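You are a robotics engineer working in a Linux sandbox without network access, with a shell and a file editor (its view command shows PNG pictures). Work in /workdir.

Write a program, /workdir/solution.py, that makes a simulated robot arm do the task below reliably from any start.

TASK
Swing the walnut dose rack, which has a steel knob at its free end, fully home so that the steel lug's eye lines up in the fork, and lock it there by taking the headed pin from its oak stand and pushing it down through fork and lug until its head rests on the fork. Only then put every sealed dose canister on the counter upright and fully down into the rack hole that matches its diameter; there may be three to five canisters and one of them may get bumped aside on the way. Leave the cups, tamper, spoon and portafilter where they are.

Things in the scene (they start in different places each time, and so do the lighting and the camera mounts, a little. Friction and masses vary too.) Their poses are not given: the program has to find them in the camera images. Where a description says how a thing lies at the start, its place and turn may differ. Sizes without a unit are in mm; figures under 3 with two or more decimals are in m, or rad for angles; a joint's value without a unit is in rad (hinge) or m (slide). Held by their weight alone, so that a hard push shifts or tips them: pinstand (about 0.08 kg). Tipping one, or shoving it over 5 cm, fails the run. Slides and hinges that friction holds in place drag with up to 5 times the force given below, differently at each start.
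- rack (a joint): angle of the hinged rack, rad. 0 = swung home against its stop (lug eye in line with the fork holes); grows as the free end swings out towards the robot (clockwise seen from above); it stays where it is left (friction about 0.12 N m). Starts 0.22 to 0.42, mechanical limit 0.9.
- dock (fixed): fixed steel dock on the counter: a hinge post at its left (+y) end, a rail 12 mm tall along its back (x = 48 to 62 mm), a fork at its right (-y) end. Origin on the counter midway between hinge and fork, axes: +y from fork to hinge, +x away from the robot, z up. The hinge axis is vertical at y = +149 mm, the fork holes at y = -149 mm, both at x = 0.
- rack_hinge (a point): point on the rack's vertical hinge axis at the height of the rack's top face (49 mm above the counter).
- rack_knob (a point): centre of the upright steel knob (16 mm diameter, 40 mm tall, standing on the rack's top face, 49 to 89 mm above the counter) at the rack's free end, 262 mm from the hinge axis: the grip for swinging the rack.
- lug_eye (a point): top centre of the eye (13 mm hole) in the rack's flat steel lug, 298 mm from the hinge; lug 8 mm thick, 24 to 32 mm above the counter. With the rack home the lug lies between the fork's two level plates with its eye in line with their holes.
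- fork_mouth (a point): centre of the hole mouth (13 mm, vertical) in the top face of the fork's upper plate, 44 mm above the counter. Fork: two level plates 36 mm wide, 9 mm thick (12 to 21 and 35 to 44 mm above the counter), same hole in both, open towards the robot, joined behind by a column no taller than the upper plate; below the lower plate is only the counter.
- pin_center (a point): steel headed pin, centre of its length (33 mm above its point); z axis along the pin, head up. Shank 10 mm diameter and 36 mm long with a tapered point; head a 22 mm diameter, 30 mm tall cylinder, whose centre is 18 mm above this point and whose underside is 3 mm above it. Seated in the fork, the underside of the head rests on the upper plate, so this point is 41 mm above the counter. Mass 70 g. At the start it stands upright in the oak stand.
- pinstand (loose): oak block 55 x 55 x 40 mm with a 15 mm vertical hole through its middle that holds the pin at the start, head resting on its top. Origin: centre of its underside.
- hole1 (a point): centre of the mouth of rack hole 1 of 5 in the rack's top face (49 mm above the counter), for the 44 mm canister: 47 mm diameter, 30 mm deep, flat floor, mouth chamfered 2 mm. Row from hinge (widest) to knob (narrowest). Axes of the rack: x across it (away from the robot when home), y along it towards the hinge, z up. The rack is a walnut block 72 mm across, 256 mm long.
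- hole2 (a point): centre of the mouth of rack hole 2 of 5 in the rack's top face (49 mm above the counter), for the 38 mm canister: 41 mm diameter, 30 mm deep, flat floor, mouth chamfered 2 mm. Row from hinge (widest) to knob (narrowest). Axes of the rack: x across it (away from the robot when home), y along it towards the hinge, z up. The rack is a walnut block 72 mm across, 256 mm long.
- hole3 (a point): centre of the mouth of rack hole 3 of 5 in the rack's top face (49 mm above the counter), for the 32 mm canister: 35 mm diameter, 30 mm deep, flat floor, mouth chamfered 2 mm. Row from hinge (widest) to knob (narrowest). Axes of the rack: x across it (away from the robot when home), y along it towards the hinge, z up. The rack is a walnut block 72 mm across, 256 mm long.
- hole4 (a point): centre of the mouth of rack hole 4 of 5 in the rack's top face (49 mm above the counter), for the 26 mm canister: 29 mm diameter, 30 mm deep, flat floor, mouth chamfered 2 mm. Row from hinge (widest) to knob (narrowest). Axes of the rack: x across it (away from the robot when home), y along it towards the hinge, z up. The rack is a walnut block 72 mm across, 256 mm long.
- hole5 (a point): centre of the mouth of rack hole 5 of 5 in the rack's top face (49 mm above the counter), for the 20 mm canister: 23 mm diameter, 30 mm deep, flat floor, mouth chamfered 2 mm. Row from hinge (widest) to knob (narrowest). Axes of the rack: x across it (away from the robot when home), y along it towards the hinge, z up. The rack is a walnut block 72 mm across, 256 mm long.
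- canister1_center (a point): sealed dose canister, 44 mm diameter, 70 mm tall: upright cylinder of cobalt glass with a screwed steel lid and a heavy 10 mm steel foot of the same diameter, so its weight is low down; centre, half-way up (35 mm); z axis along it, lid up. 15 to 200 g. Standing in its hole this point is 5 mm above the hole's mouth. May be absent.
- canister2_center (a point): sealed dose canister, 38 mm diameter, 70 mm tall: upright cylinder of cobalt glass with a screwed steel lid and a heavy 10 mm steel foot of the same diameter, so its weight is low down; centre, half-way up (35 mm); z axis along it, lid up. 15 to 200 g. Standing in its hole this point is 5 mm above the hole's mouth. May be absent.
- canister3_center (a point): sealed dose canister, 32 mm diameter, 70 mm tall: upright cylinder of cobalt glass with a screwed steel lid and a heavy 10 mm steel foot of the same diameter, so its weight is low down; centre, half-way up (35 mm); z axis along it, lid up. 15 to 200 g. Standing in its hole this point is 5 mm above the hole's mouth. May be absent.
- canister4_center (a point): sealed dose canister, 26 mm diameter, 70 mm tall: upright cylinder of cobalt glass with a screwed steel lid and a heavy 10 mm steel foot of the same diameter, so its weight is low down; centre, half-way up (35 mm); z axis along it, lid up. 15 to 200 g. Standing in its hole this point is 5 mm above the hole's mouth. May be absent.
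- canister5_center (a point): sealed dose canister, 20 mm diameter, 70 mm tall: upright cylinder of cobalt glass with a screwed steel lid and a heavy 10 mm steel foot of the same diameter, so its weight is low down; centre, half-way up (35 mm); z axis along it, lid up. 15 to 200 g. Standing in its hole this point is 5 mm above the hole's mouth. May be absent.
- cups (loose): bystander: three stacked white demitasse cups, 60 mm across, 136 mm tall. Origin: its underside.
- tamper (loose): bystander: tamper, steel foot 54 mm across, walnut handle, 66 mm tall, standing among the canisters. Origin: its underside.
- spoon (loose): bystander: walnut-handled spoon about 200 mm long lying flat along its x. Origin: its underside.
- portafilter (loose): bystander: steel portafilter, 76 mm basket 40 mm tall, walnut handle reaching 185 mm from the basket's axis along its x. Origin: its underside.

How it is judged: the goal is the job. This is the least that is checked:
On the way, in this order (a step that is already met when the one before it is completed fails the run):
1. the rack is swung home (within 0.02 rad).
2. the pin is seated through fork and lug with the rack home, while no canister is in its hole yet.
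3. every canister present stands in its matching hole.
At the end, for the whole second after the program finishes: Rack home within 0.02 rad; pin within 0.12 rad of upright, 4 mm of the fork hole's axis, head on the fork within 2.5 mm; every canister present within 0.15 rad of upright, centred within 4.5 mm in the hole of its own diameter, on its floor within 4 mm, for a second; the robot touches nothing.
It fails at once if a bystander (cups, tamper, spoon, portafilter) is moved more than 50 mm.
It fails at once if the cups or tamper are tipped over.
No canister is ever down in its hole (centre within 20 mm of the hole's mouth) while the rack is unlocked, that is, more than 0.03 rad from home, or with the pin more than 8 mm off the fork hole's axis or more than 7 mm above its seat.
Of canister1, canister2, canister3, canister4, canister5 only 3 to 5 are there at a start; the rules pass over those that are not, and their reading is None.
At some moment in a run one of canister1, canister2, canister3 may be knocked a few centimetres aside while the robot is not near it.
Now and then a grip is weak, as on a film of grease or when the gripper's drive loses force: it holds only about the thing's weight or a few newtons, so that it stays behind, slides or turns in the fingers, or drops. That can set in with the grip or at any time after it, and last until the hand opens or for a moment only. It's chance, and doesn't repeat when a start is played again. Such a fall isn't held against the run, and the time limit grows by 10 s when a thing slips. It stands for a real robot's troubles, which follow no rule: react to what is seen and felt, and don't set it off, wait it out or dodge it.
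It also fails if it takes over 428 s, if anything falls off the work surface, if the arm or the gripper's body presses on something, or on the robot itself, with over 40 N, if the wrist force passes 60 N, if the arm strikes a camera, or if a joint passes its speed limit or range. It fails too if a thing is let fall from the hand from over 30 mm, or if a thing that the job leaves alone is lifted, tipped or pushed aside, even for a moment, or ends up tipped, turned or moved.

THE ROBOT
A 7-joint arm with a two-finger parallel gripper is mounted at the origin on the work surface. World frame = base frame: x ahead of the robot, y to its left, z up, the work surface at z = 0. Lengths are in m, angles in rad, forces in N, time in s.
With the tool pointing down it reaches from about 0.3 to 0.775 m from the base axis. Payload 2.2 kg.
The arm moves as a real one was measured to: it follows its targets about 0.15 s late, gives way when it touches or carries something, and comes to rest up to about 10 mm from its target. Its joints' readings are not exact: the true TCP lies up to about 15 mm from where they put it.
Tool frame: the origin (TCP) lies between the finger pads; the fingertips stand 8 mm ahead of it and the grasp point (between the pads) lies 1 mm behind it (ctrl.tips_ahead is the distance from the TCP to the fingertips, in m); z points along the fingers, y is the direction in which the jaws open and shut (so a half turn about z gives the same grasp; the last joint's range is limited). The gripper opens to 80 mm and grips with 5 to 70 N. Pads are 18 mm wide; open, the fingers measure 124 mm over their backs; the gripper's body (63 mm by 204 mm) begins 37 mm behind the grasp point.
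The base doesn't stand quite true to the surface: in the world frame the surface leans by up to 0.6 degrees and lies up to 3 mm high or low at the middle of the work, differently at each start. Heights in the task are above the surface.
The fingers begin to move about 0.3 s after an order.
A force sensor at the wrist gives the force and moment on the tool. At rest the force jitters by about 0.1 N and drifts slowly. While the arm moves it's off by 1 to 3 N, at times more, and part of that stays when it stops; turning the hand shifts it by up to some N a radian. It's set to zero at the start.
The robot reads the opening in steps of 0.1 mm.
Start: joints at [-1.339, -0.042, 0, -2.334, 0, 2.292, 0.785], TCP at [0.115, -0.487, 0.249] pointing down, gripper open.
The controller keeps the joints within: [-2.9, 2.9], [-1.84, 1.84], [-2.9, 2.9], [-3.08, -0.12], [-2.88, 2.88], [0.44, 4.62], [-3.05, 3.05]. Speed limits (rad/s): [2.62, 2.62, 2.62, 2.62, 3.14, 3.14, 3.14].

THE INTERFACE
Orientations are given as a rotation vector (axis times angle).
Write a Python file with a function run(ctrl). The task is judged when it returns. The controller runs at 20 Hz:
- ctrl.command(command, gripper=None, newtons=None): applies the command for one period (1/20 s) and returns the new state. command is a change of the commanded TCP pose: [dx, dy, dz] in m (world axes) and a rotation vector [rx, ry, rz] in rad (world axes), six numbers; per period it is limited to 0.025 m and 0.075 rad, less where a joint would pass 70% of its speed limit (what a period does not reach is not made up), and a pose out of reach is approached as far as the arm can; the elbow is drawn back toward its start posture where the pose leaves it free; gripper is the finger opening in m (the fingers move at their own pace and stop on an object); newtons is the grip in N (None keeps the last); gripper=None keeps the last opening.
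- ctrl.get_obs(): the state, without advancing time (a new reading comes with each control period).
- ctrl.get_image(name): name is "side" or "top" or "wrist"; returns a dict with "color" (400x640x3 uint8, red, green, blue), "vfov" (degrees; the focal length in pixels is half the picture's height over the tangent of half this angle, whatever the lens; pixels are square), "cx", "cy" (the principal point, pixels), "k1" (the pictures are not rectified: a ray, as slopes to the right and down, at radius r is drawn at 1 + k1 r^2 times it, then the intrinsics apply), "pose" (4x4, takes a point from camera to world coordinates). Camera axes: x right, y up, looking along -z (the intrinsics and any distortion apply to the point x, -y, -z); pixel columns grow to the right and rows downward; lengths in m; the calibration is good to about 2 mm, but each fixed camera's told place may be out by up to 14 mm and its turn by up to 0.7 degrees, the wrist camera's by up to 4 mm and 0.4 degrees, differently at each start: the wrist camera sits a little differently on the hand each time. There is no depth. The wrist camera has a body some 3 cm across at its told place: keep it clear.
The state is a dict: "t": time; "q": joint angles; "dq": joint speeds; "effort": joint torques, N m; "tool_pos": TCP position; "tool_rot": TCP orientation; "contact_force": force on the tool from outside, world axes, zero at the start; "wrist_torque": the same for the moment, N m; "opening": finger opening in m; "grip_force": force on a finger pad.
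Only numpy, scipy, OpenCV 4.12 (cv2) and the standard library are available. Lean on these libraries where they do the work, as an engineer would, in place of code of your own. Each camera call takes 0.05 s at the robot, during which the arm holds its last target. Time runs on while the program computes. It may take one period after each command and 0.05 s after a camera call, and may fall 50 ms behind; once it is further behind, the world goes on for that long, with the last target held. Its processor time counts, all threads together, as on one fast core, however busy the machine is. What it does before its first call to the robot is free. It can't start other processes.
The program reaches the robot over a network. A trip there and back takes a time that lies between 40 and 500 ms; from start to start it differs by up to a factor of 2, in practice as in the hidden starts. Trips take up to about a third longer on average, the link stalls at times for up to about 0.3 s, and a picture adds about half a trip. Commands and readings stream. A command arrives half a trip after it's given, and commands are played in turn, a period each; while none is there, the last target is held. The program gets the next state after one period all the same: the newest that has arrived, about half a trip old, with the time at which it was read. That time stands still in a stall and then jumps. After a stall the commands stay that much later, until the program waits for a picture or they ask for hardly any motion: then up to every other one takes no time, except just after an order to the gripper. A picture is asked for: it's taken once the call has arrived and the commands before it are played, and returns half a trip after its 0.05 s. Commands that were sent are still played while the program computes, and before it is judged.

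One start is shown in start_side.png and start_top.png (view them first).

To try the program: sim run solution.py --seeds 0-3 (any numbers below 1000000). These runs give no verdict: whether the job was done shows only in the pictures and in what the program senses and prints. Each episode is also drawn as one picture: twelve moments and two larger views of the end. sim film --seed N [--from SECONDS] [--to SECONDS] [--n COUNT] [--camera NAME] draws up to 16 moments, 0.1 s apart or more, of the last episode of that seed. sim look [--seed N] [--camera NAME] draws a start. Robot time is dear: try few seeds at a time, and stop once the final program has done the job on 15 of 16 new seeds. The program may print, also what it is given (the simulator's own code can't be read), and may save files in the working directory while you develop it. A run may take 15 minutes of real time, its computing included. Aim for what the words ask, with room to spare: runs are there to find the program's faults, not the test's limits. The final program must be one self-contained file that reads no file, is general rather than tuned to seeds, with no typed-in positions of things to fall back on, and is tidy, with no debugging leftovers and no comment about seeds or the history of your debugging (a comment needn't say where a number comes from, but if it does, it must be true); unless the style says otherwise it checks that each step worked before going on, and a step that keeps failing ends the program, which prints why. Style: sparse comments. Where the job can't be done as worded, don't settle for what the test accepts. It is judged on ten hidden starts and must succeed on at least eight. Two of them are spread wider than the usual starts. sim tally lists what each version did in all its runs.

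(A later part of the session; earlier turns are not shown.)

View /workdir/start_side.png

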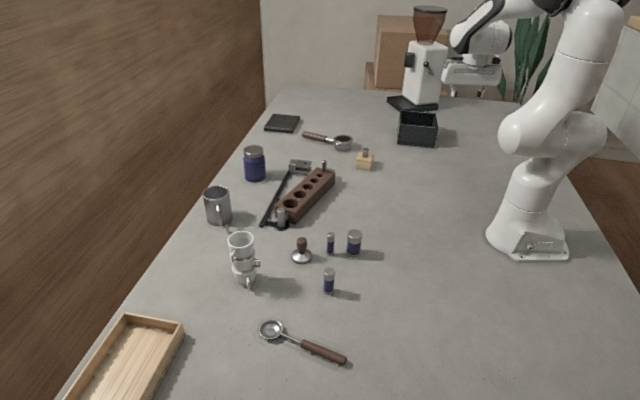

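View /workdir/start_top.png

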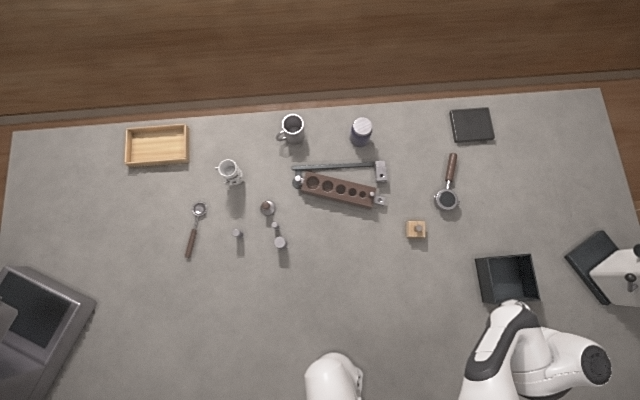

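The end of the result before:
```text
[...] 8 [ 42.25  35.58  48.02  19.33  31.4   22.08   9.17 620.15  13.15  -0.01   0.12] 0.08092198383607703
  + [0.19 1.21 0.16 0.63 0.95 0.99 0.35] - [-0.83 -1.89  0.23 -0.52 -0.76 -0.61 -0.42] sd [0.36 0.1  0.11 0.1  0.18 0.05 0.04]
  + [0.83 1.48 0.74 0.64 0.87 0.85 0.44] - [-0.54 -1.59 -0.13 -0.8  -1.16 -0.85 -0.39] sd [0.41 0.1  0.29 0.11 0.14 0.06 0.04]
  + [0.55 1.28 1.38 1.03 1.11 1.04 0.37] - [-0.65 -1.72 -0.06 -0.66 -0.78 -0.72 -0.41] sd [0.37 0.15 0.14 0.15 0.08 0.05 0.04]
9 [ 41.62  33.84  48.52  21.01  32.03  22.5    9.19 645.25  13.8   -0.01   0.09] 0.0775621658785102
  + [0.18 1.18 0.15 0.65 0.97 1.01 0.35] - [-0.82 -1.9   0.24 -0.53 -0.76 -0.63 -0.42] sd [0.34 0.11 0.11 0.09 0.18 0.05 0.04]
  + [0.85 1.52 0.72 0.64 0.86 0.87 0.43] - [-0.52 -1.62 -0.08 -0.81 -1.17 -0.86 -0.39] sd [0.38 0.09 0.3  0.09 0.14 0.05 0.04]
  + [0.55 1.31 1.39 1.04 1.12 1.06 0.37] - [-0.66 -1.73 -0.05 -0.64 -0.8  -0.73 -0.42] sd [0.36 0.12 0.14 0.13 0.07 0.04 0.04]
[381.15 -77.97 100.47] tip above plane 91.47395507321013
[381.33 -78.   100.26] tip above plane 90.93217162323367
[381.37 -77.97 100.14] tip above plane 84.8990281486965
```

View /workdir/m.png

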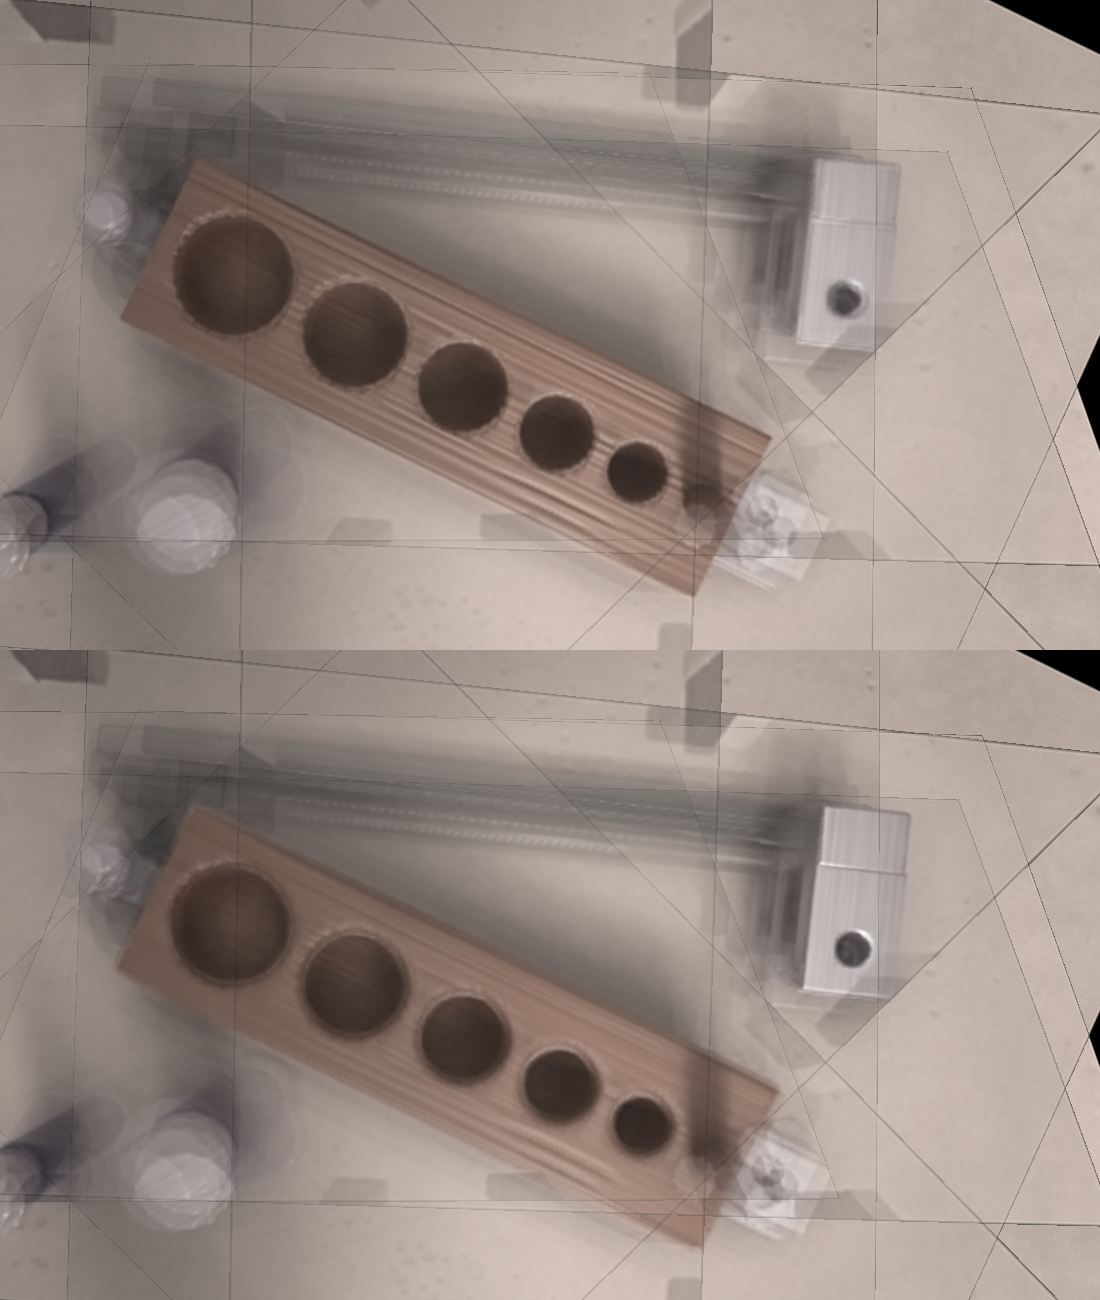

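```bash
cd /workdir; mkdir -p src; cat > src/a_head.py <<'E'
"""Swing the dose rack home, pin it, and load the canisters.

A sweep of the wrist camera calibrates the joint offsets, the camera mount and the counter's
lean from the counter's speckle. All poses are then in a frame with the counter at z = 0, and
things are located by fitting their outlines to image edges. A hand pose is
(x, y, z, yaw, pitch): at zero yaw and pitch the fingers point down with the camera towards +x.
"""
from collections import namedtuple

import cv2
import numpy as np
from numpy.linalg import inv, norm
from scipy.optimize import least_squares, minimize
from scipy.spatial.distance import cdist
from scipy.spatial.transform import Rotation

cv2.setNumThreads(1)

DT = 0.05
LINKS = [(0, .333, 0), (0, 0, -1), (0, .316, 1), (.0825, 0, 1), (-.0825, .384, -1), (0, 0, 1), (.088, 0, 1)]
FLANGE, TCP = 0.107, 0.2096
JOINT_STIFFNESS = np.diag([40., 30, 50, 25, 35, 25, 10])
FLANGE_STIFFNESS = np.diag([750., 750, 750, 15, 15, 15])
JOINT_FRICTION = np.array([.9, 1.35, .75, .65, .8, .75, .35])
JOINT_TOLERANCE = np.array([4, 4, 4, 5, 10, 10, 15]) * 1e-4

# Rack frame: origin on the counter under the hinge, x along the rack to its free end.
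RACK_TOP, RACK_HALF_WIDTH, RACK_ENDS = 0.049, 0.036, (0.0205, 0.2765)
HOLE_ALONG = {44: 0.0535, 38: 0.1075, 32: 0.1555, 26: 0.1975, 20: 0.2335}
HOLE_FLOOR = 0.019
KNOB_ALONG, KNOB_TOP = 0.262, 0.089
EYE_ALONG, FORK_TOP = 0.298, 0.044
STAND_TOP, CUPS_TOP = 0.040, 0.136

# An upright round thing, measured from its lowest point: its side runs from `base` to `top`.
Round = namedtuple("Round", "name radius base top rings grip")
PIN = Round("pin", 0.011, 0.036, 0.066, (0.036,), 0.052)
CANISTERS = {d: Round(f"{d} mm canister", d / 2000, 0.0, 0.070, (0.010, 0.052), 0.056) for d in HOLE_ALONG}

FINGER_ROW = 290


class Failure(Exception):
    pass


def transform(xyz=(0, 0, 0), rotvec=(0, 0, 0)):
    T = np.eye(4)
    T[:3, :3] = Rotation.from_rotvec(rotvec).as_matrix()
    T[:3, 3] = xyz
    return T


def upright(x, y, z=0.0, yaw=0.0):
    return transform((x, y, z), (0, 0, yaw))


def hand_frame(pose):
    return transform(pose[:3], Rotation.from_euler("ZYX", [pose[3], pose[4], np.pi]).as_rotvec())


def apply(T, points):
    return np.asarray(points) @ T[:3, :3].T + T[:3, 3]


def twist(start, end):
    return np.r_[end[:3, 3] - start[:3, 3], Rotation.from_matrix(end[:3, :3] @ start[:3, :3].T).as_rotvec()]


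def displaced(T, step):
    moved = transform(rotvec=step[3:]) @ T
    moved[:3, 3] = T[:3, 3] + step[:3]
    return moved


def heading(vector):
    return np.arctan2(vector[1], vector[0])


def direction(angle):
    return np.stack([np.cos(angle), np.sin(angle)], -1)


def wrap(angle):
    return (angle + np.pi) % (2 * np.pi) - np.pi


def kinematics(q, reach=TCP):
    """Pose and Jacobian of the point `reach` along the last joint's axis."""
    T, frames = np.eye(4), []
    for (a, d, sa), angle in zip(LINKS, q):
        ca, c, s = 1 - abs(sa), np.cos(angle), np.sin(angle)
        T = T @ [[c, -s, 0, a], [s * ca, c * ca, -sa, -sa * d], [s * sa, c * sa, ca, ca * d], [0, 0, 0, 1]]
        frames.append(T)
    T = T @ upright(0, 0, reach, -np.pi / 4)
    axes, origins = np.array(frames)[:, :3, 2], np.array(frames)[:, :3, 3]
    return T, np.c_[np.cross(axes, T[:3, 3] - origins), axes].T


def sample(image, pixels):
    flat = pixels.reshape(-1, pixels.shape[-2], 2).astype(np.float32)
    return cv2.remap(image, flat, None, cv2.INTER_LINEAR).reshape(pixels.shape[:-1] + image.shape[2:])


def blur(image, sigma):
    return cv2.GaussianBlur(image, (0, 0), sigma)


def counter_grid(step, z):
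    x, y = np.meshgrid(np.arange(0.2, 0.76, step), np.arange(-0.55, 0.6, step), indexing="ij")
    return np.stack([x, y, np.full_like(x, z)], -1).astype(np.float32)


class View:
    """One picture with its camera model, colour masks and edge fields."""

    def __init__(self, image, rows=FINGER_ROW, q=None):
        self.pose = self.told_pose = np.array(image["pose"])
        self.q, self.rows, self.k1 = q, rows, image["k1"]
        self.centre = np.array([image["cx"], image["cy"]])
        self.focal = len(image["color"]) / 2 / np.tan(np.radians(image["vfov"]) / 2)
        log = np.log(image["color"].astype(np.float32) + 10)
        log -= np.median(log[::8, ::8].reshape(-1, 3), axis=0)
        self.light = log.mean(2)
        red, green, blue = cv2.split(blur(log, 1.0))
        self.tint = np.maximum(abs(red - green), abs(blue - green))
        self.blue = np.float32(blue - (red + green) / 2 > 0.17)
        self.oak = np.float32((green - blue > 0.19) & (red - green > 0.08))
        self.walnut = np.float32(red - green > 0.11) * (1 - self.oak)
        smooth = blur(log, 0.7)
        gx, gy = (cv2.Sobel(smooth, cv2.CV_32F, *order, scale=1 / 8) for order in ((1, 0), (0, 1)))
        strength = np.sqrt((gx * gx + gy * gy).mean(2)) + 1e-4
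        # Doubled-angle form, so an edge counts whichever side is darker and clutter averages out.
        field = np.dstack([(gy * gy - gx * gx).mean(2), (-2 * gx * gy).mean(2)])
        field /= (strength * (strength + 0.06))[..., None]
        self.fine_edges, self.coarse_edges = blur(field, 0.6), blur(field, 2.0)

    def project(self, points):
        local = (points - self.pose[:3, 3]) @ self.pose[:3, :3]
        slopes = np.clip(local[..., :2] * [1, -1] / np.maximum(-local[..., 2:], 1e-3), -1.5, 1.5)
        return slopes * (1 + self.k1 * (slopes ** 2).sum(-1, keepdims=True)) * self.focal + self.centre

    def sees(self, pixels):
        u, v = pixels[..., 0], pixels[..., 1]
        return (u > 2) & (u < self.light.shape[1] - 3) & (v > 2) & (v < self.rows)

    def on_plane(self, pixels, z):
        drawn = slopes = (np.asarray(pixels) - self.centre) / self.focal
        for _ in range(3):
            slopes = drawn / (1 + self.k1 * (slopes ** 2).sum(-1, keepdims=True))
        rays = np.c_[slopes * [1, -1], -np.ones(len(slopes))] @ self.pose[:3, :3].T
        return self.pose[:3, 3] + rays * (z - self.pose[2, 3]) / rays[:, 2:]


class Calibration:
    """Joint offsets (7), wrist camera mount error (6) and the counter's lean and height (3)."""
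    SPREAD = np.r_[[0.01] * 7, [0.003] * 3, [0.004] * 3, 0.01, 0.01, 0.003]

    def __init__(self, told_mount):
        self.told_mount = told_mount
        self.set(np.zeros(16))

    def set(self, values):
        self.offsets = values[:7]
        self.mount = transform(values[7:10], values[10:13]) @ self.told_mount
        self.level = transform((0.5, 0, values[15]), (*values[13:15], 0)) @ transform((-0.5, 0, 0))

    def correction(self, q):
        """Takes the hand pose that the robot reads to the true one."""
        return self.level @ kinematics(q + self.offsets)[0] @ inv(kinematics(q)[0])

    def place(self, view):
        view.hand = self.correction(view.q) @ view.told_pose @ inv(self.told_mount)
        view.pose = view.hand @ self.mount
        return view

    def solve(self, views):
        matches = speckle_matches(views)

        def residuals(values):
            self.set(values)
            for view in views:
                self.place(view)
            gaps = [(a.on_plane(pa, 0) - b.on_plane(pb, 0))[:, :2].ravel() for a, b, pa, pb in matches]
            return np.concatenate(gaps + [values / self.SPREAD * 2e-4]) * 1000

        count = sum(len(match[2]) for match in matches)
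        if count < 100:
            raise Failure("too little counter texture to calibrate on")
        result = least_squares(residuals, np.zeros(16), loss="cauchy", f_scale=0.5, x_scale=self.SPREAD)
        error = np.median(abs(residuals(result.x)))
        print(f"calibrated on {count} patches, median error {error:.2f} mm")
        if error > 0.5:
            raise Failure("the calibration does not fit the pictures")


def speckle_matches(views, step=0.001, half=16, search=24):
    """Pixels that show the same patch of bare counter, for pairs of views."""
    grid = counter_grid(step, 0)
    maps, usable = [], []
    for view in views:
        detail = blur(view.light, 0.8) - blur(view.light, 4)
        busy = (blur(abs(detail), 3) > 0.03) | (blur(view.tint, 2) > 0.08)
        busy[view.rows:] = True
        pixels = view.project(grid)
        maps.append(sample(detail, pixels))
        usable.append(cv2.erode(sample(np.uint8(~busy), pixels), np.ones((2 * half + 7,) * 2)))
    wide, pairs = half + search, {}
    for r in range(wide, grid.shape[0] - wide - 1, 22):
        for c in range(wide, grid.shape[1] - wide - 1, 22):
            seen = [k for k, mask in enumerate(usable) if mask[r, c]]
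            for a, b in zip(seen, seen[1:] + seen[:len(seen) > 2]):
                score = cv2.matchTemplate(maps[b][r - wide:r + wide + 1, c - wide:c + wide + 1],
                                          maps[a][r - half:r + half + 1, c - half:c + half + 1],
                                          cv2.TM_CCOEFF_NORMED)
                _, best, _, (j, i) = cv2.minMaxLoc(score)
                if best > 0.55 and 0 < min(i, j) and max(i, j) < 2 * search:
                    low, high = score[[i - 1, i], [j, j - 1]], score[[i + 1, i], [j, j + 1]]
                    shift = np.array([i, j]) - search + (low - high) / (2 * (low + high - 2 * best))
                    pairs.setdefault((a, b), []).append([grid[r, c], grid[r, c] + np.r_[shift * step, 0]])
    return [(views[a], views[b], views[a].project(np.array(p)[:, 0]), views[b].project(np.array(p)[:, 1]))
            for (a, b), p in pairs.items()]


def strokes(points):
    return np.stack([points[:-1], points[1:]], 1)


def arc(radius, z, x=0.0, middle=0.0, half=np.pi, count=24):
    angles = middle + np.linspace(-half, half, count + 1)
    radius = radius / np.cos(half / count)
    return strokes(np.c_[radius * direction(angles) + [x, 0], np.full(count + 1, z)])


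def rectangle(x0, x1, half_width, z, pitch=0.008):
    corners = np.array([[x0, -half_width, z], [x1, -half_width, z], [x1, half_width, z], [x0, half_width, z]])
    return np.concatenate([strokes(np.linspace(a, b, int(norm(b - a) / pitch) + 2))
                           for a, b in zip(corners, np.roll(corners, -1, 0))])


def rack_outline(_eye):
    holes = [arc(d / 2000 + 0.0015, RACK_TOP - 0.002, along, count=16) for d, along in HOLE_ALONG.items()]
    return np.concatenate(holes + [rectangle(*RACK_ENDS, RACK_HALF_WIDTH, RACK_TOP)])


def fork_outline(_eye):
    plate = apply(upright(0, 0, 0, np.pi / 2), rectangle(-0.018, 0.056, 0.018, FORK_TOP, 0.006))
    return np.concatenate([plate, arc(0.007, FORK_TOP, count=16)])


def round_outline(thing):
    """The edges of a round thing that show from `eye`, a point in its own frame."""
    def outline(eye):
        facing = heading(eye)
        half = np.arccos(min(thing.radius / norm(eye[:2]), 1))
        parts = [arc(thing.radius, thing.top)]
        if half > 0.6:
            parts += [arc(thing.radius, z, 0, facing, half, 8) for z in thing.rings]
            parts += [strokes(np.linspace([*side, thing.base], [*side, thing.top], 9))
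                      for side in thing.radius * direction(facing + np.array([-half, half]))]
        return np.concatenate(parts)
    return outline


def fit(views, outline, guess, **spans):
    """Best pose near `guess` and its edge score. Spans: x, y, z, pitch, yaw in the thing's frame."""
    free = [("x", "y", "z", "roll", "pitch", "yaw").index(name) for name in spans]
    models = [(view, outline(apply(inv(guess), view.pose[:3, 3]))) for view in views]
    models = [(view, model[view.sees(view.project(apply(guess, model.mean(1))))]) for view, model in models]
    models = [(view, model) for view, model in models if len(model) >= 12]
    if not models:
        return guess, 0.0
    size = max(norm(model, axis=-1).max() for _, model in models)
    units = np.array([0.002] * 3 + [0.003 / size] * 3)[free]

    def poses(steps):
        values = np.zeros((len(steps), 6))
        values[:, free] = steps * units
        T = np.tile(np.eye(4), (len(steps), 1, 1))
        T[:, :3, :3], T[:, :3, 3] = Rotation.from_rotvec(values[:, 3:]).as_matrix(), values[:, :3]
        return guess @ T

    def score(steps, edges):
        T, total = poses(steps), 0
        for view, model in models:
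            ends = view.project(model.reshape(-1, 3) @ T[:, :3, :3].transpose(0, 2, 1) + T[:, None, :3, 3])
            field = sample(getattr(view, edges), (ends[:, ::2] + ends[:, 1::2]) / 2)
            du, dv = np.moveaxis(ends[:, 1::2] - ends[:, ::2], -1, 0)
            agreement = field[..., 0] * (du * du - dv * dv) + field[..., 1] * 2 * du * dv
            total = total + (agreement / (du * du + dv * dv + 1e-9)).sum(1)
        return total / sum(len(model) for _, model in models)

    axes = [np.arange(-n, n + 1) for n in np.ceil(np.array(list(spans.values())) / units)]
    steps = np.stack(np.meshgrid(*axes), -1).reshape(-1, len(free))
    best = steps[np.argmax(score(steps, "coarse_edges"))]
    result = minimize(lambda s: -score(s[None], "fine_edges")[0], best, method="Nelder-Mead", options={
        "initial_simplex": np.vstack([best, best + 0.4 * np.eye(len(free))]), "xatol": 0.03, "fatol": 1e-3})
    return poses(result.x[None])[0], -result.fun


def colour_share(views, colour, points):
    """For each point, the share of the views that see it which show the colour there."""
    hits = looks = 0
    for view in views:
        pixels = view.project(points)
        seen = view.sees(pixels)
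        hits, looks = hits + seen * sample(getattr(view, colour), pixels), looks + seen
    return hits / np.maximum(looks, 1), looks


def solid_blobs(views, colour, z, step=0.002):
    """Connected regions at height z that have the colour from all sides, largest first."""
    grid = counter_grid(step, z)
    share, looks = colour_share(views, colour, grid)
    count, labels = cv2.connectedComponents(np.uint8((share > 0.65) & (looks >= 2)))
    return sorted((grid[labels == k][:, :2] for k in range(1, count)), key=len, reverse=True)


def find_rack(views):
    for blob in solid_blobs(views, "walnut", RACK_TOP - 0.004)[:2]:
        centre, (a, b), degrees = cv2.minAreaRect(blob)
        angle = np.radians(degrees) + (np.pi / 2 if a < b else 0)
        angle += np.pi if np.sin(angle) > 0 else 0
        guess = upright(*(centre - np.mean(RACK_ENDS) * direction(angle)), 0, angle)
        rack, score = fit(views, rack_outline, guess, x=0.012, y=0.008, yaw=0.04)
        if score > 0.15:
            return rack
    raise Failure("the rack was not found")


def find_fork(views, rack):
    def on_arc(eye):
        return fork_outline(eye) + [EYE_ALONG, 0, 0]
    swung, _ = fit(views, on_arc, rack @ upright(0, 0, 0, 0.45), yaw=0.42)
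    fork, score = fit(views, fork_outline, swung @ upright(EYE_ALONG, 0), x=0.002, y=0.002)
    if score < 0.12:
        raise Failure("the fork was not found")
    return fork


def find_stand(views):
    """Pose of the pin standing in the oak stand."""
    fits = [fit(views, round_outline(PIN), upright(*blob.mean(0), STAND_TOP - PIN.base), x=0.016, y=0.016)
            for blob in solid_blobs(views, "oak", STAND_TOP - 0.008)[:3] if 150 < len(blob) < 2000]
    pin, score = max(fits, key=lambda found: found[1], default=(None, 0))
    if score < 0.1:
        raise Failure("the pin was not found in its stand")
    return pin


def find_cups(fixed_views, views):
    """The cups are the one tall bright thing that both fixed cameras show."""
    grid, brightness = counter_grid(0.005, 0), 1
    for view in fixed_views:
        excess = view.light - cv2.medianBlur(np.uint8(np.clip(view.light * 100 + 128, 0, 255)), 71) / 100 + 1.28
        white = blur(np.float32(np.clip(excess, 0, 0.3) * (view.tint < 0.12)), 4)
        brightness = brightness * sum(sample(white, view.project(grid + [0, 0, z])) for z in (0.05, 0.09, 0.12))
    guess = grid.reshape(-1, 3)[np.argmax(brightness)]
    rim, score = fit(views, lambda eye: arc(0.029, CUPS_TOP), upright(*guess[:2]), x=0.04, y=0.04)
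    return rim[:2, 3] if score > 0.1 else guess[:2]


def glass_share(views, thing, pose):
    """How much of the canister's glass band looks blue if it is at `pose`."""
    shares = []
    for view in views:
        eye = apply(inv(pose), view.pose[:3, 3])
        around = thing.radius * direction(heading(eye) + np.linspace(-0.7, 0.7, 5))
        band = [[*xy, z] for xy in around for z in np.linspace(0.018, 0.044, 4)]
        share, looks = colour_share([view], "blue", apply(pose, band))
        if looks.all() and norm(eye[:2]) > thing.radius + 0.12 * abs(eye[2]):
            shares.append(share.mean())
    return np.mean(shares) if shares else 1.0


def blue_spots(views, z):
    """Where the blue patches of the views meet the height z, largest first."""
    spots = []
    for view in views:
        _, _, stats, centres = cv2.connectedComponentsWithStats(np.uint8(view.blue[:view.rows]))
        spots += [(area, view.on_plane([centre], z)[0, :2])
                  for area, centre in zip(stats[1:, cv2.CC_STAT_AREA], centres[1:]) if area > 50]
    return [xy for _, xy in sorted(spots, key=lambda spot: -spot[0]) if 0.25 < norm(xy) < 0.76]


def find_standing(views):
    """Canisters upright on the counter, as {diameter: xy}."""
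    found, tried = {}, []
    for spot in blue_spots(views, 0.031):
        if any(norm(spot - xy) < reach for xy, reach in tried):
            continue
        fits = {d: fit(views, round_outline(thing), upright(*spot), x=thing.radius + 0.006, y=thing.radius + 0.006)
                for d, thing in CANISTERS.items()}
        d = max(fits, key=lambda k: fits[k][1])
        pose, score = fits[d]
        tried.append((spot, 0.012))
        if score > 0.17 and glass_share(views, CANISTERS[d], pose) > 0.5:
            tried.append((pose[:2, 3], CANISTERS[d].radius + 0.012))
            if d not in found or score > found[d][1]:
                found[d] = pose[:2, 3], score
    return {d: xy for d, (xy, _) in found.items()}
E
cat > t1.py <<'E'
exec(open('src/a_head.py').read())
import pickle,glob,time
np.set_printoptions(precision=4,suppress=True,linewidth=170)
_fit=fit
def fit(v,o,g,**k):
    t=time.time();r=_fit(v,o,g,**k);print('   fit',o.__name__,(r[0][:3,3]),'moved',(inv(g)@r[0])[:3,3]*1e3,round(r[1],3),round(time.time()-t,2));return r
for f in sorted(glob.glob('data/q*')):
    D,L=pickle.load(open(f,'rb'));t=time.time()
    cal=Calibration(inv(kinematics(D[2][2]['q'])[0])@D[2][1]['pose'])
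    V=[cal.place(View(D[i][1],q=D[i][2]['q'])) for i in (3,4,5,7,8,9,11,12,14,17,18,20,21,22)]
    print('views',time.time()-t);cal.solve(V);print(time.time()-t,cal.offsets*1e3,(cal.mount-cal.told_mount)[:3,3]*1e3)
    o=D[-2][2];print('touch',(cal.correction(o['q'])@kinematics(o['q'])[0])[2,3]-.008)
    rack=find_rack(V);fork=find_fork(V,rack);print(apply(inv(rack),fork[:3,3]),norm(fork[:2,3]-rack[:2,3]))
    try:print(find_stand(V)[:3,3])
    except Failure as e:print(e)
    print('cups',find_cups([View(D[i][1],400) for i in (0,1)],V));print(find_standing(V));print([(len(b),b.mean(0)) for b in solid_blobs(V,'walnut',.058)[:4]],time.time()-t)
    for d,a in HOLE_ALONG.items():
        T,s=_fit(V,lambda e:arc(d/2000+.0015,.047),rack@upright(a,0),x=.002,y=.002,z=.002);print(d,apply(inv(rack),T[:3,3])*1e3,s)
    T,s=_fit(V,lambda e:arc(.008,.089),rack@upright(.262,0),x=.002,y=.002,z=.002);print('knob',apply(inv(rack),T[:3,3])*1e3,s)
    T,s=_fit(V,lambda e:arc(.0065,.032),rack@upright(.298,0),x=.002,y=.002,z=.002);print('eye',apply(inv(rack),T[:3,3])*1e3,s)
    T,s=_fit(V,lambda e:arc(.009,.07),rack,x=.004,y=.004,z=.02);print('post',apply(inv(rack),T[:3,3])*1e3,s)
    for x in RACK_ENDS:
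        T,s=_fit(V,lambda e:strokes(np.linspace([0,-.033,.049],[0,.033,.049],20)),rack@upright(x,0),x=.002);print('end',apply(inv(rack),T[:3,3])*1e3,s)
    for y in (-.036,.036):
        T,s=_fit(V,lambda e:strokes(np.linspace([0.03,0,.049],[.27,0,.049],20)),rack@upright(0,y),y=.002);print('side',apply(inv(rack),T[:3,3])*1e3,s)
    T,s=_fit(V,lambda e:arc(.007,.044),fork,x=.002,y=.002,z=.002);print('forkhole',apply(inv(fork),T[:3,3])*1e3,s)
    for d,xy in find_standing.__call__(V[:0]).items():pass
E
python3 t1.py
```

```text
views 7.558027029037476
calibrated on 1014 patches, median error 0.09 mm
14.70665717124939 [-5.1211 11.8562  5.0199  0.413  18.6295 -6.0028 -2.4819] [-0.4397 -1.7939  2.5013]
touch 0.001734387725159492
Traceback (most recent call last):
  File "/workdir/t1.py", line 13, in <module>
    rack=find_rack(V);fork=find_fork(V,rack);print(apply(inv(rack),fork[:3,3]),norm(fork[:2,3]-rack[:2,3]))
  File "<string>", line 321, in find_rack
cv2.error: OpenCV(4.12.0) /io/opencv/modules/imgproc/src/convhull.cpp:143: error: (-215:Assertion failed) total >= 0 && (depth == CV_32F || depth == CV_32S) in function 'convexHull'
```

```bash
cd /workdir; sed -i 's/cv2.minAreaRect(blob)/cv2.minAreaRect(np.float32(blob))/; s/return np.stack(\[x, y, np.full_like(x, z)\], -1).astype(np.float32)/return np.stack([x, y, np.full_like(x, z)], -1)/' src/a_head.py; python3 -m cProfile -s tottime t1.py | head -190
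```

```text
views 9.844067811965942
calibrated on 1014 patches, median error 0.09 mm
21.312573671340942 [-5.12   11.8562  5.02    0.4132 18.6294 -6.003  -2.4823] [-0.4397 -1.7939  2.5016]
touch 0.0017347469656731167
   fit rack_outline [0.6237 0.095  0.    ] moved [-0.9558  0.4791  0.    ] 0.56 3.28
   fit on_arc [0.6237 0.095  0.    ] moved [-0.  0.  0.] 0.574 0.03
   fit fork_outline [ 0.628  -0.2037  0.    ] moved [0.7149 0.0103 0.    ] 0.608 0.04
[0.2903 0.0703 0.    ] 0.2987148683404734
the pin was not found in its stand
   fit <lambda> [0.5333 0.2595 0.    ] moved [-16.664    4.5443   0.    ] 0.103 0.07
cups [0.5333 0.2595]
   fit outline [0.5331 0.2605 0.    ] moved [-4.9199 19.1899  0.    ] 0.329 0.11
   fit outline [0.5305 0.2626 0.    ] moved [-7.4685 21.3227  0.    ] 0.237 0.09
   fit outline [0.527  0.2631 0.    ] moved [-10.9849  21.789    0.    ] 0.195 0.09
   fit outline [0.5238 0.2638 0.    ] moved [-14.2  22.5   0. ] 0.154 0.07
   fit outline [0.542  0.2315 0.    ] moved [ 3.9781 -9.7937  0.    ] 0.093 0.05
   fit outline [0.4606 0.1156 0.    ] moved [-16.975   -2.6375   0.    ] 0.175 0.11
   fit outline [0.4622 0.118  0.    ] moved [-15.343   -0.2484   0.    ] 0.198 0.09
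   fit outline [0.4647 0.1206 0.    ] moved [-12.919    2.3315   0.    ] 0.23 0.07
   fit outline [0.4692 0.1212 0.    ] moved [-8.4236  2.9521  0.    ] 0.448 0.09
   fit outline [0.4696 0.1238 0.    ] moved [-8.   5.6  0. ] 0.275 0.09
   fit outline [0.3377 0.3562 0.    ] moved [-8.98   -8.7248  0.    ] 0.179 0.08
   fit outline [0.3325 0.3674 0.    ] moved [-14.2059   2.4916   0.    ] 0.203 0.05
   fit outline [0.3342 0.3639 0.    ] moved [-12.4268  -1.0109   0.    ] 0.37 0.04
   fit outline [0.3358 0.3617 0.    ] moved [-10.8406  -3.2292   0.    ] 0.277 0.04
   fit outline [0.3366 0.3584 0.    ] moved [-10.0641  -6.5436   0.    ] 0.178 0.06
   fit outline [0.5331 0.2604 0.    ] moved [20.4843 -0.8289  0.    ] 0.331 0.12
   fit outline [0.5298 0.262  0.    ] moved [17.1193  0.7661  0.    ] 0.216 0.14
   fit outline [0.5295 0.2659 0.    ] moved [16.8427  4.6504  0.    ] 0.188 0.13
   fit outline [0.528  0.2686 0.    ] moved [15.3105  7.3175  0.    ] 0.165 0.11
   fit outline [0.5227 0.2675 0.    ] moved [10.0441  6.1861  0.    ] 0.138 0.11
{26: array([0.4692, 0.1212])}
[(3974, array([ 0.5911, -0.051 ])), (148, array([0.5461, 0.1844]))] 28.366535186767578
44 [53.5411 -0.0659  1.1867] 0.6571240866200853
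38 [107.648    0.1207   2.2085] 0.631548334846522
32 [155.6886   0.2347   2.6894] 0.6393744549596443
26 [197.4868   0.1414   2.4914] 0.6455468996581721
20 [233.5097   0.1183   1.8006] 0.6068171350246161
knob [262.7605  -0.0635  -0.7712] 0.42773089968668376
eye [298.7007  -0.0886  -0.558 ] 0.6431122578041707
post [ 1.1645  0.0014 -9.8702] 0.46858085243570413
end [20.55  0.    0.  ] 0.4085550169032019
end [276.85   0.     0.  ] 0.3811314874802695
side [  0.   -35.85   0.  ] 0.5625191157556984
side [ 0.  35.8  0. ] 0.5967610452276068
forkhole [-0.1989  0.1676 -0.5157] 0.7424407748726121
views 9.801083326339722
calibrated on 905 patches, median error 0.09 mm
17.894756317138672 [-0.4    11.2289  4.7146 -0.2639 18.9061 -5.7945 -5.4905] [-2.4453 -2.1601 -0.7316]
touch 0.0018589691193193099
   fit rack_outline [0.615  0.0702 0.    ] moved [-14.4689  -0.686    0.    ] 0.538 0.71
   fit on_arc [0.615  0.0702 0.    ] moved [-0.  0.  0.] 0.563 0.04
   fit fork_outline [ 0.5991 -0.2279  0.    ] moved [ 0.5307 -0.0793  0.    ] 0.58 0.05
[0.2906 0.0684 0.    ] 0.2985306745940718
the pin was not found in its stand
   fit <lambda> [0.69 0.2  0.  ] moved [0. 0. 0.] 0.0 0.01
cups [0.69 0.2 ]
   fit outline [0.6173 0.1409 0.    ] moved [ 6.1618 16.044   0.    ] 0.155 0.17
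   fit outline [0.6189 0.1374 0.    ] moved [ 7.7396 12.59    0.    ] 0.286 0.15
   fit outline [0.6168 0.1351 0.    ] moved [ 5.5967 10.2677  0.    ] 0.204 0.12
   fit outline [0.6153 0.132  0.    ] moved [4.1203 7.1578 0.    ] 0.154 0.08
   fit outline [0.6105 0.1331 0.    ] moved [-0.6566  8.2803  0.    ] 0.129 0.05
   fit outline [0.5701 0.1184 0.    ] moved [ 12.7236 -20.5303   0.    ] 0.07 0.1
   fit outline [0.5521 0.1539 0.    ] moved [-5.2913 14.9541  0.    ] 0.155 0.09
   fit outline [0.5529 0.1508 0.    ] moved [-4.4461 11.7953  0.    ] 0.114 0.07
   fit outline [0.5519 0.1474 0.    ] moved [-5.4732  8.4142  0.    ] 0.083 0.07
   fit outline [0.5499 0.145  0.    ] moved [-7.5199  6.0445  0.    ] 0.069 0.06
   fit outline [0.4615 0.1253 0.    ] moved [-11.9671   7.3178   0.    ] 0.184 0.11
   fit outline [0.4647 0.1254 0.    ] moved [-8.7125  7.4425  0.    ] 0.211 0.1
   fit outline [0.4667 0.1282 0.    ] moved [-6.7219 10.2063  0.    ] 0.262 0.09
   fit outline [0.4704 0.1286 0.    ] moved [-3.0312 10.6407  0.    ] 0.485 0.11
   fit outline [0.4732 0.128  0.    ] moved [-0.2678 10.0214  0.    ] 0.351 0.06
   fit outline [0.5631 0.3885 0.    ] moved [ 6.2957 13.4358  0.    ] 0.159 0.06
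   fit outline [0.5671 0.3861 0.    ] moved [10.3026 11.103   0.    ] 0.178 0.04
   fit outline [0.5664 0.3832 0.    ] moved [9.6214 8.1661 0.    ] 0.186 0.03
   fit outline [0.5656 0.3799 0.    ] moved [8.7938 4.8625 0.    ] 0.234 0.03
   fit outline [0.5644 0.3768 0.    ] moved [7.5576 1.7287 0.    ] 0.37 0.03
   fit outline [0.5707 0.1171 0.    ] moved [11.5846  1.0916  0.    ] 0.075 0.13
   fit outline [0.5594 0.1389 0.    ] moved [ 0.3093 22.8391  0.    ] 0.086 0.11
   fit outline [0.5668 0.1115 0.    ] moved [ 7.7588 -4.5101  0.    ] 0.096 0.11
   fit outline [0.5668 0.1083 0.    ] moved [ 7.74   -7.7777  0.    ] 0.093 0.09
   fit outline [0.5692 0.1038 0.    ] moved [ 10.0687 -12.2469   0.    ] 0.064 0.07
{38: array([0.6189, 0.1374]), 26: array([0.4704, 0.1286])}
[(2792, array([ 0.5652, -0.1038])), (205, array([0.6011, 0.0252])), (146, array([0.5168, 0.227 ])), (11, array([0.5909, 0.0055]))] 22.24769401550293
44 [53.7636 -0.0157  1.6625] 0.6524814180110436
38 [108.0116   0.1809   2.5327] 0.6331459478034793
32 [155.8097   0.0559   2.36  ] 0.6438777708360051
26 [197.8438  -0.0219   1.9856] 0.6527256668750897
20 [233.6376  -0.0522   1.5752] 0.5858477671430861
knob [262.8006   0.1934  -0.4729] 0.42928238633066784
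eye [298.7127   0.4655  -0.9354] 0.6684032273551299
post [ -0.3769  -1.2294 -11.6896] 0.4666397695475743
end [20.4  0.   0. ] 0.3636574601037423
end [276.7   0.    0. ] 0.3952507975283529
side [ -0.  -35.7   0. ] 0.5960034828134348
side [-0.   35.85  0.  ] 0.5105297082722029
forkhole [-0.0262  0.0453 -0.4993] 0.7281821327412489
views 0.928185224533081
calibrated on 838 patches, median error 0.08 mm
7.800421953201294 [ 0.274  10.2987  4.4784 -0.3296 18.842  -6.0497 -0.1144] [-0.6623 -1.4019 -2.0492]
touch 0.001936396407154914
   fit rack_outline [0.654 0.143 0.   ] moved [21.2138  2.569   0.    ] 0.21 0.84
   fit on_arc [0.654 0.143 0.   ] moved [0. 0. 0.] 0.015 0.04
   fit fork_outline [ 0.5827 -0.1513  0.    ] moved [ 4.7743 -2.5305  0.    ] 0.038 0.09
         6885897 function calls (6869138 primitive calls) in 63.938 seconds

   Ordered by: internal time

   ncalls  tottime  percall  cumtime  percall filename:lineno(function)
    17753   16.285    0.001   18.542    0.001 <string>:138(project)
       46   11.458    0.249   20.910    0.455 <string>:117(__init__)
       92    7.326    0.080    7.326    0.080 {Sobel}
   252573    3.656    0.000    3.656    0.000 {method 'reduce' of 'numpy.ufunc' objects}
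     2530    3.259    0.001    9.389    0.004 <string>:283(score)
    70392    3.219    0.000    6.149    0.000 <string>:147(on_plane)
     7628    1.796    0.000    1.806    0.000 shape_base.py:380(stack)
        3    1.723    0.574    1.723    0.574 {built-in method _pickle.load}
    90634    1.689    0.000    2.300    0.000 _index_tricks_impl.py:344(__getitem__)
    15020    1.430    0.000    3.879    0.000 <string>:88(kinematics)
    16253    1.196    0.000    1.196    0.000 {remap}
      356    0.814    0.002    0.814    0.002 {GaussianBlur}
     3012    0.583    0.000    0.583    0.000 {matchTemplate}
   122214    0.501    0.000    0.755    0.000 numeric.py:1420(normalize_axis_tuple)
    17761    0.400    0.000    0.400    0.000 _methods.py:98(_clip)
    15020    0.400    0.000    1.356    0.000 numeric.py:1556(cross)
    68237    0.397    0.000    0.397    0.000 {method 'astype' of 'numpy.ndarray' objects}
    16790    0.396    0.000    0.492    0.000 <string>:47(transform)
    61021    0.348    0.000    1.257    0.000 numeric.py:1482(moveaxis)
   400222    0.301    0.000    0.302    0.000 {built-in method numpy.array}
    16344    0.255    0.000    0.507    0.000 _linalg.py:557(inv)
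     1344    0.231    0.000    0.231    0.000 <string>:143(sees)
        3    0.223    0.074   15.254    5.085 <string>:197(speckle_matches)
   721539    0.223    0.000    0.227    0.000 {built-in method builtins.isinstance}
   244890    0.211    0.000    2.682    0.000 {method 'sum' of 'numpy.ndarray' objects}
    70436    0.202    0.000    0.272    0.000 numeric.py:171(ones)
      533    0.201    0.000   10.993    0.021 <string>:180(residuals)
     2611    0.195    0.000    0.258    0.000 <string>:276(poses)
    34502    0.169    0.000    0.225    0.000 _twodim_base_impl.py:176(eye)
   499585    0.151    0.000    0.151    0.000 {method 'append' of 'list' objects}
648736/647423    0.146    0.000    0.146    0.000 {built-in method builtins.len}
     1417    0.144    0.000    1.424    0.001 _methods.py:117(_mean)
     7507    0.122    0.000    4.287    0.001 <string>:168(correction)
   149838    0.121    0.000    0.121    0.000 {method 'transpose' of 'numpy.ndarray' objects}
      105    0.119    0.001    2.944    0.028 <string>:301(colour_share)
   244890    0.108    0.000    2.471    0.000 _methods.py:49(_sum)
      488    0.102    0.000    0.102    0.000 {built-in method marshal.loads}
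       46    0.100    0.002    0.100    0.002 {split}
     4928    0.095    0.000    0.153    0.000 function_base.py:26(linspace)
    88/85    0.092    0.001    0.098    0.001 {built-in method _imp.create_dynamic}
    16253    0.085    0.000    1.622    0.000 <string>:100(sample)
       81    0.085    0.001    3.125    0.039 _optimize.py:700(_minimize_neldermead)
    37955    0.084    0.000    0.084    0.000 {method 'ravel' of 'numpy.ndarray' objects}
   244428    0.084    0.000    0.125    0.000 numeric.py:1469(<genexpr>)
     7504    0.081    0.000    4.529    0.001 <string>:172(place)
    53950    0.074    0.000    0.074    0.000 {method 'reshape' of 'numpy.ndarray' objects}
    88035    0.071    0.000    0.071    0.000 {built-in method numpy.empty}
       42    0.064    0.002    0.064    0.002 {erode}
    61040    0.063    0.000    0.091    0.000 {built-in method builtins.sorted}
    17761    0.061    0.000    0.518    0.000 fromnumeric.py:2241(clip)
   176319    0.060    0.000    0.060    0.000 {built-in method numpy.lib.array_utils.normalize_axis_index}
       12    0.058    0.005    0.058    0.005 numeric.py:401(full_like)
     3012    0.056    0.000    0.056    0.000 {minMaxLoc}
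   105447    0.052    0.000    0.052    0.000 {built-in method builtins.abs}
       28    0.049    0.002    0.053    0.002 _decomp_svd.py:16(svd)
     2464    0.047    0.000    0.262    0.000 <string>:229(arc)
       46    0.046    0.001    0.047    0.001 _shape_base_impl.py:676(dstack)
    37130    0.045    0.000    0.045    0.000 {built-in method numpy.zeros}
   183440    0.045    0.000    0.045    0.000 fromnumeric.py:3523(ndim)
   196147    0.044    0.000    0.044    0.000 {built-in method _operator.index}
   183440    0.039    0.000    0.039    0.000 fromnumeric.py:3519(_ndim_dispatcher)
    69313    0.038    0.000    0.039    0.000 {built-in method builtins.getattr}
    16344    0.037    0.000    0.073    0.000 _linalg.py:207(_commonType)
        4    0.037    0.009    0.037    0.009 {medianBlur}
       28    0.036    0.001    0.036    0.001 {connectedComponentsWithStats}
   124538    0.036    0.000    0.036    0.000 {built-in method numpy.asarray}
    88/56    0.035    0.000    0.487    0.009 {built-in method _imp.exec_dynamic}
    21767    0.032    0.000    0.487    0.000 fromnumeric.py:51(_wrapfunc)
       82    0.032    0.000   10.312    0.126 <string>:265(fit)
      630    0.031    0.000    0.336    0.001 <string>:253(outline)
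       68    0.028    0.000    0.028    0.000 <string>:316(<genexpr>)
  709/671    0.028    0.000    0.075    0.000 {built-in method builtins.__build_class__}
    16503    0.027    0.000    0.066    0.000 _ufunc_config.py:448(__enter__)
     2604    0.027    0.000    0.029    0.000 <string>:62(apply)
    61032    0.026    0.000    0.026    0.000 {method 'insert' of 'list' objects}
      966    0.026    0.000    0.026    0.000 {built-in method _io.open_code}
      966    0.025    0.000    0.025    0.000 {method 'read' of '_io.BufferedReader' objects}
    510/1    0.025    0.000   63.941   63.941 {built-in method builtins.exec}
     2449    0.025    0.000    2.957    0.001 _optimize.py:555(function_wrapper)
     2496    0.023    0.000    0.023    0.000 {built-in method posix.stat}
      536    0.023    0.000    0.095    0.000 <string>:163(set)
```

```bash
cd /workdir; cat > t2.py <<'E'
exec(open('src/a_head.py').read())
import pickle,glob,time
rows=[]
for f in sorted(glob.glob('data/q*')):
    D,L=pickle.load(open(f,'rb'))
    a=[];b=[]
    for i in (8,20,0,1):
        v=View(D[i][1]);a.append(D[i][1]['color'][...,::-1]);m=np.dstack([v.blue,v.oak,v.walnut])*200
        if i<2:
            excess = v.light - cv2.medianBlur(np.uint8(np.clip(v.light * 100 + 128, 0, 255)), 71) / 100 + 1.28
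            m=np.maximum(m,(np.clip(excess,0,.3)*(v.tint<.12)*800)[...,None])
        b.append(np.uint8(m))
    rows+=[np.hstack(a),np.hstack(b)]
cv2.imwrite('m.png',cv2.resize(np.vstack(rows),None,fx=.75,fy=.75,interpolation=3))
E
python3 t2.py
```

View /workdir/m.png

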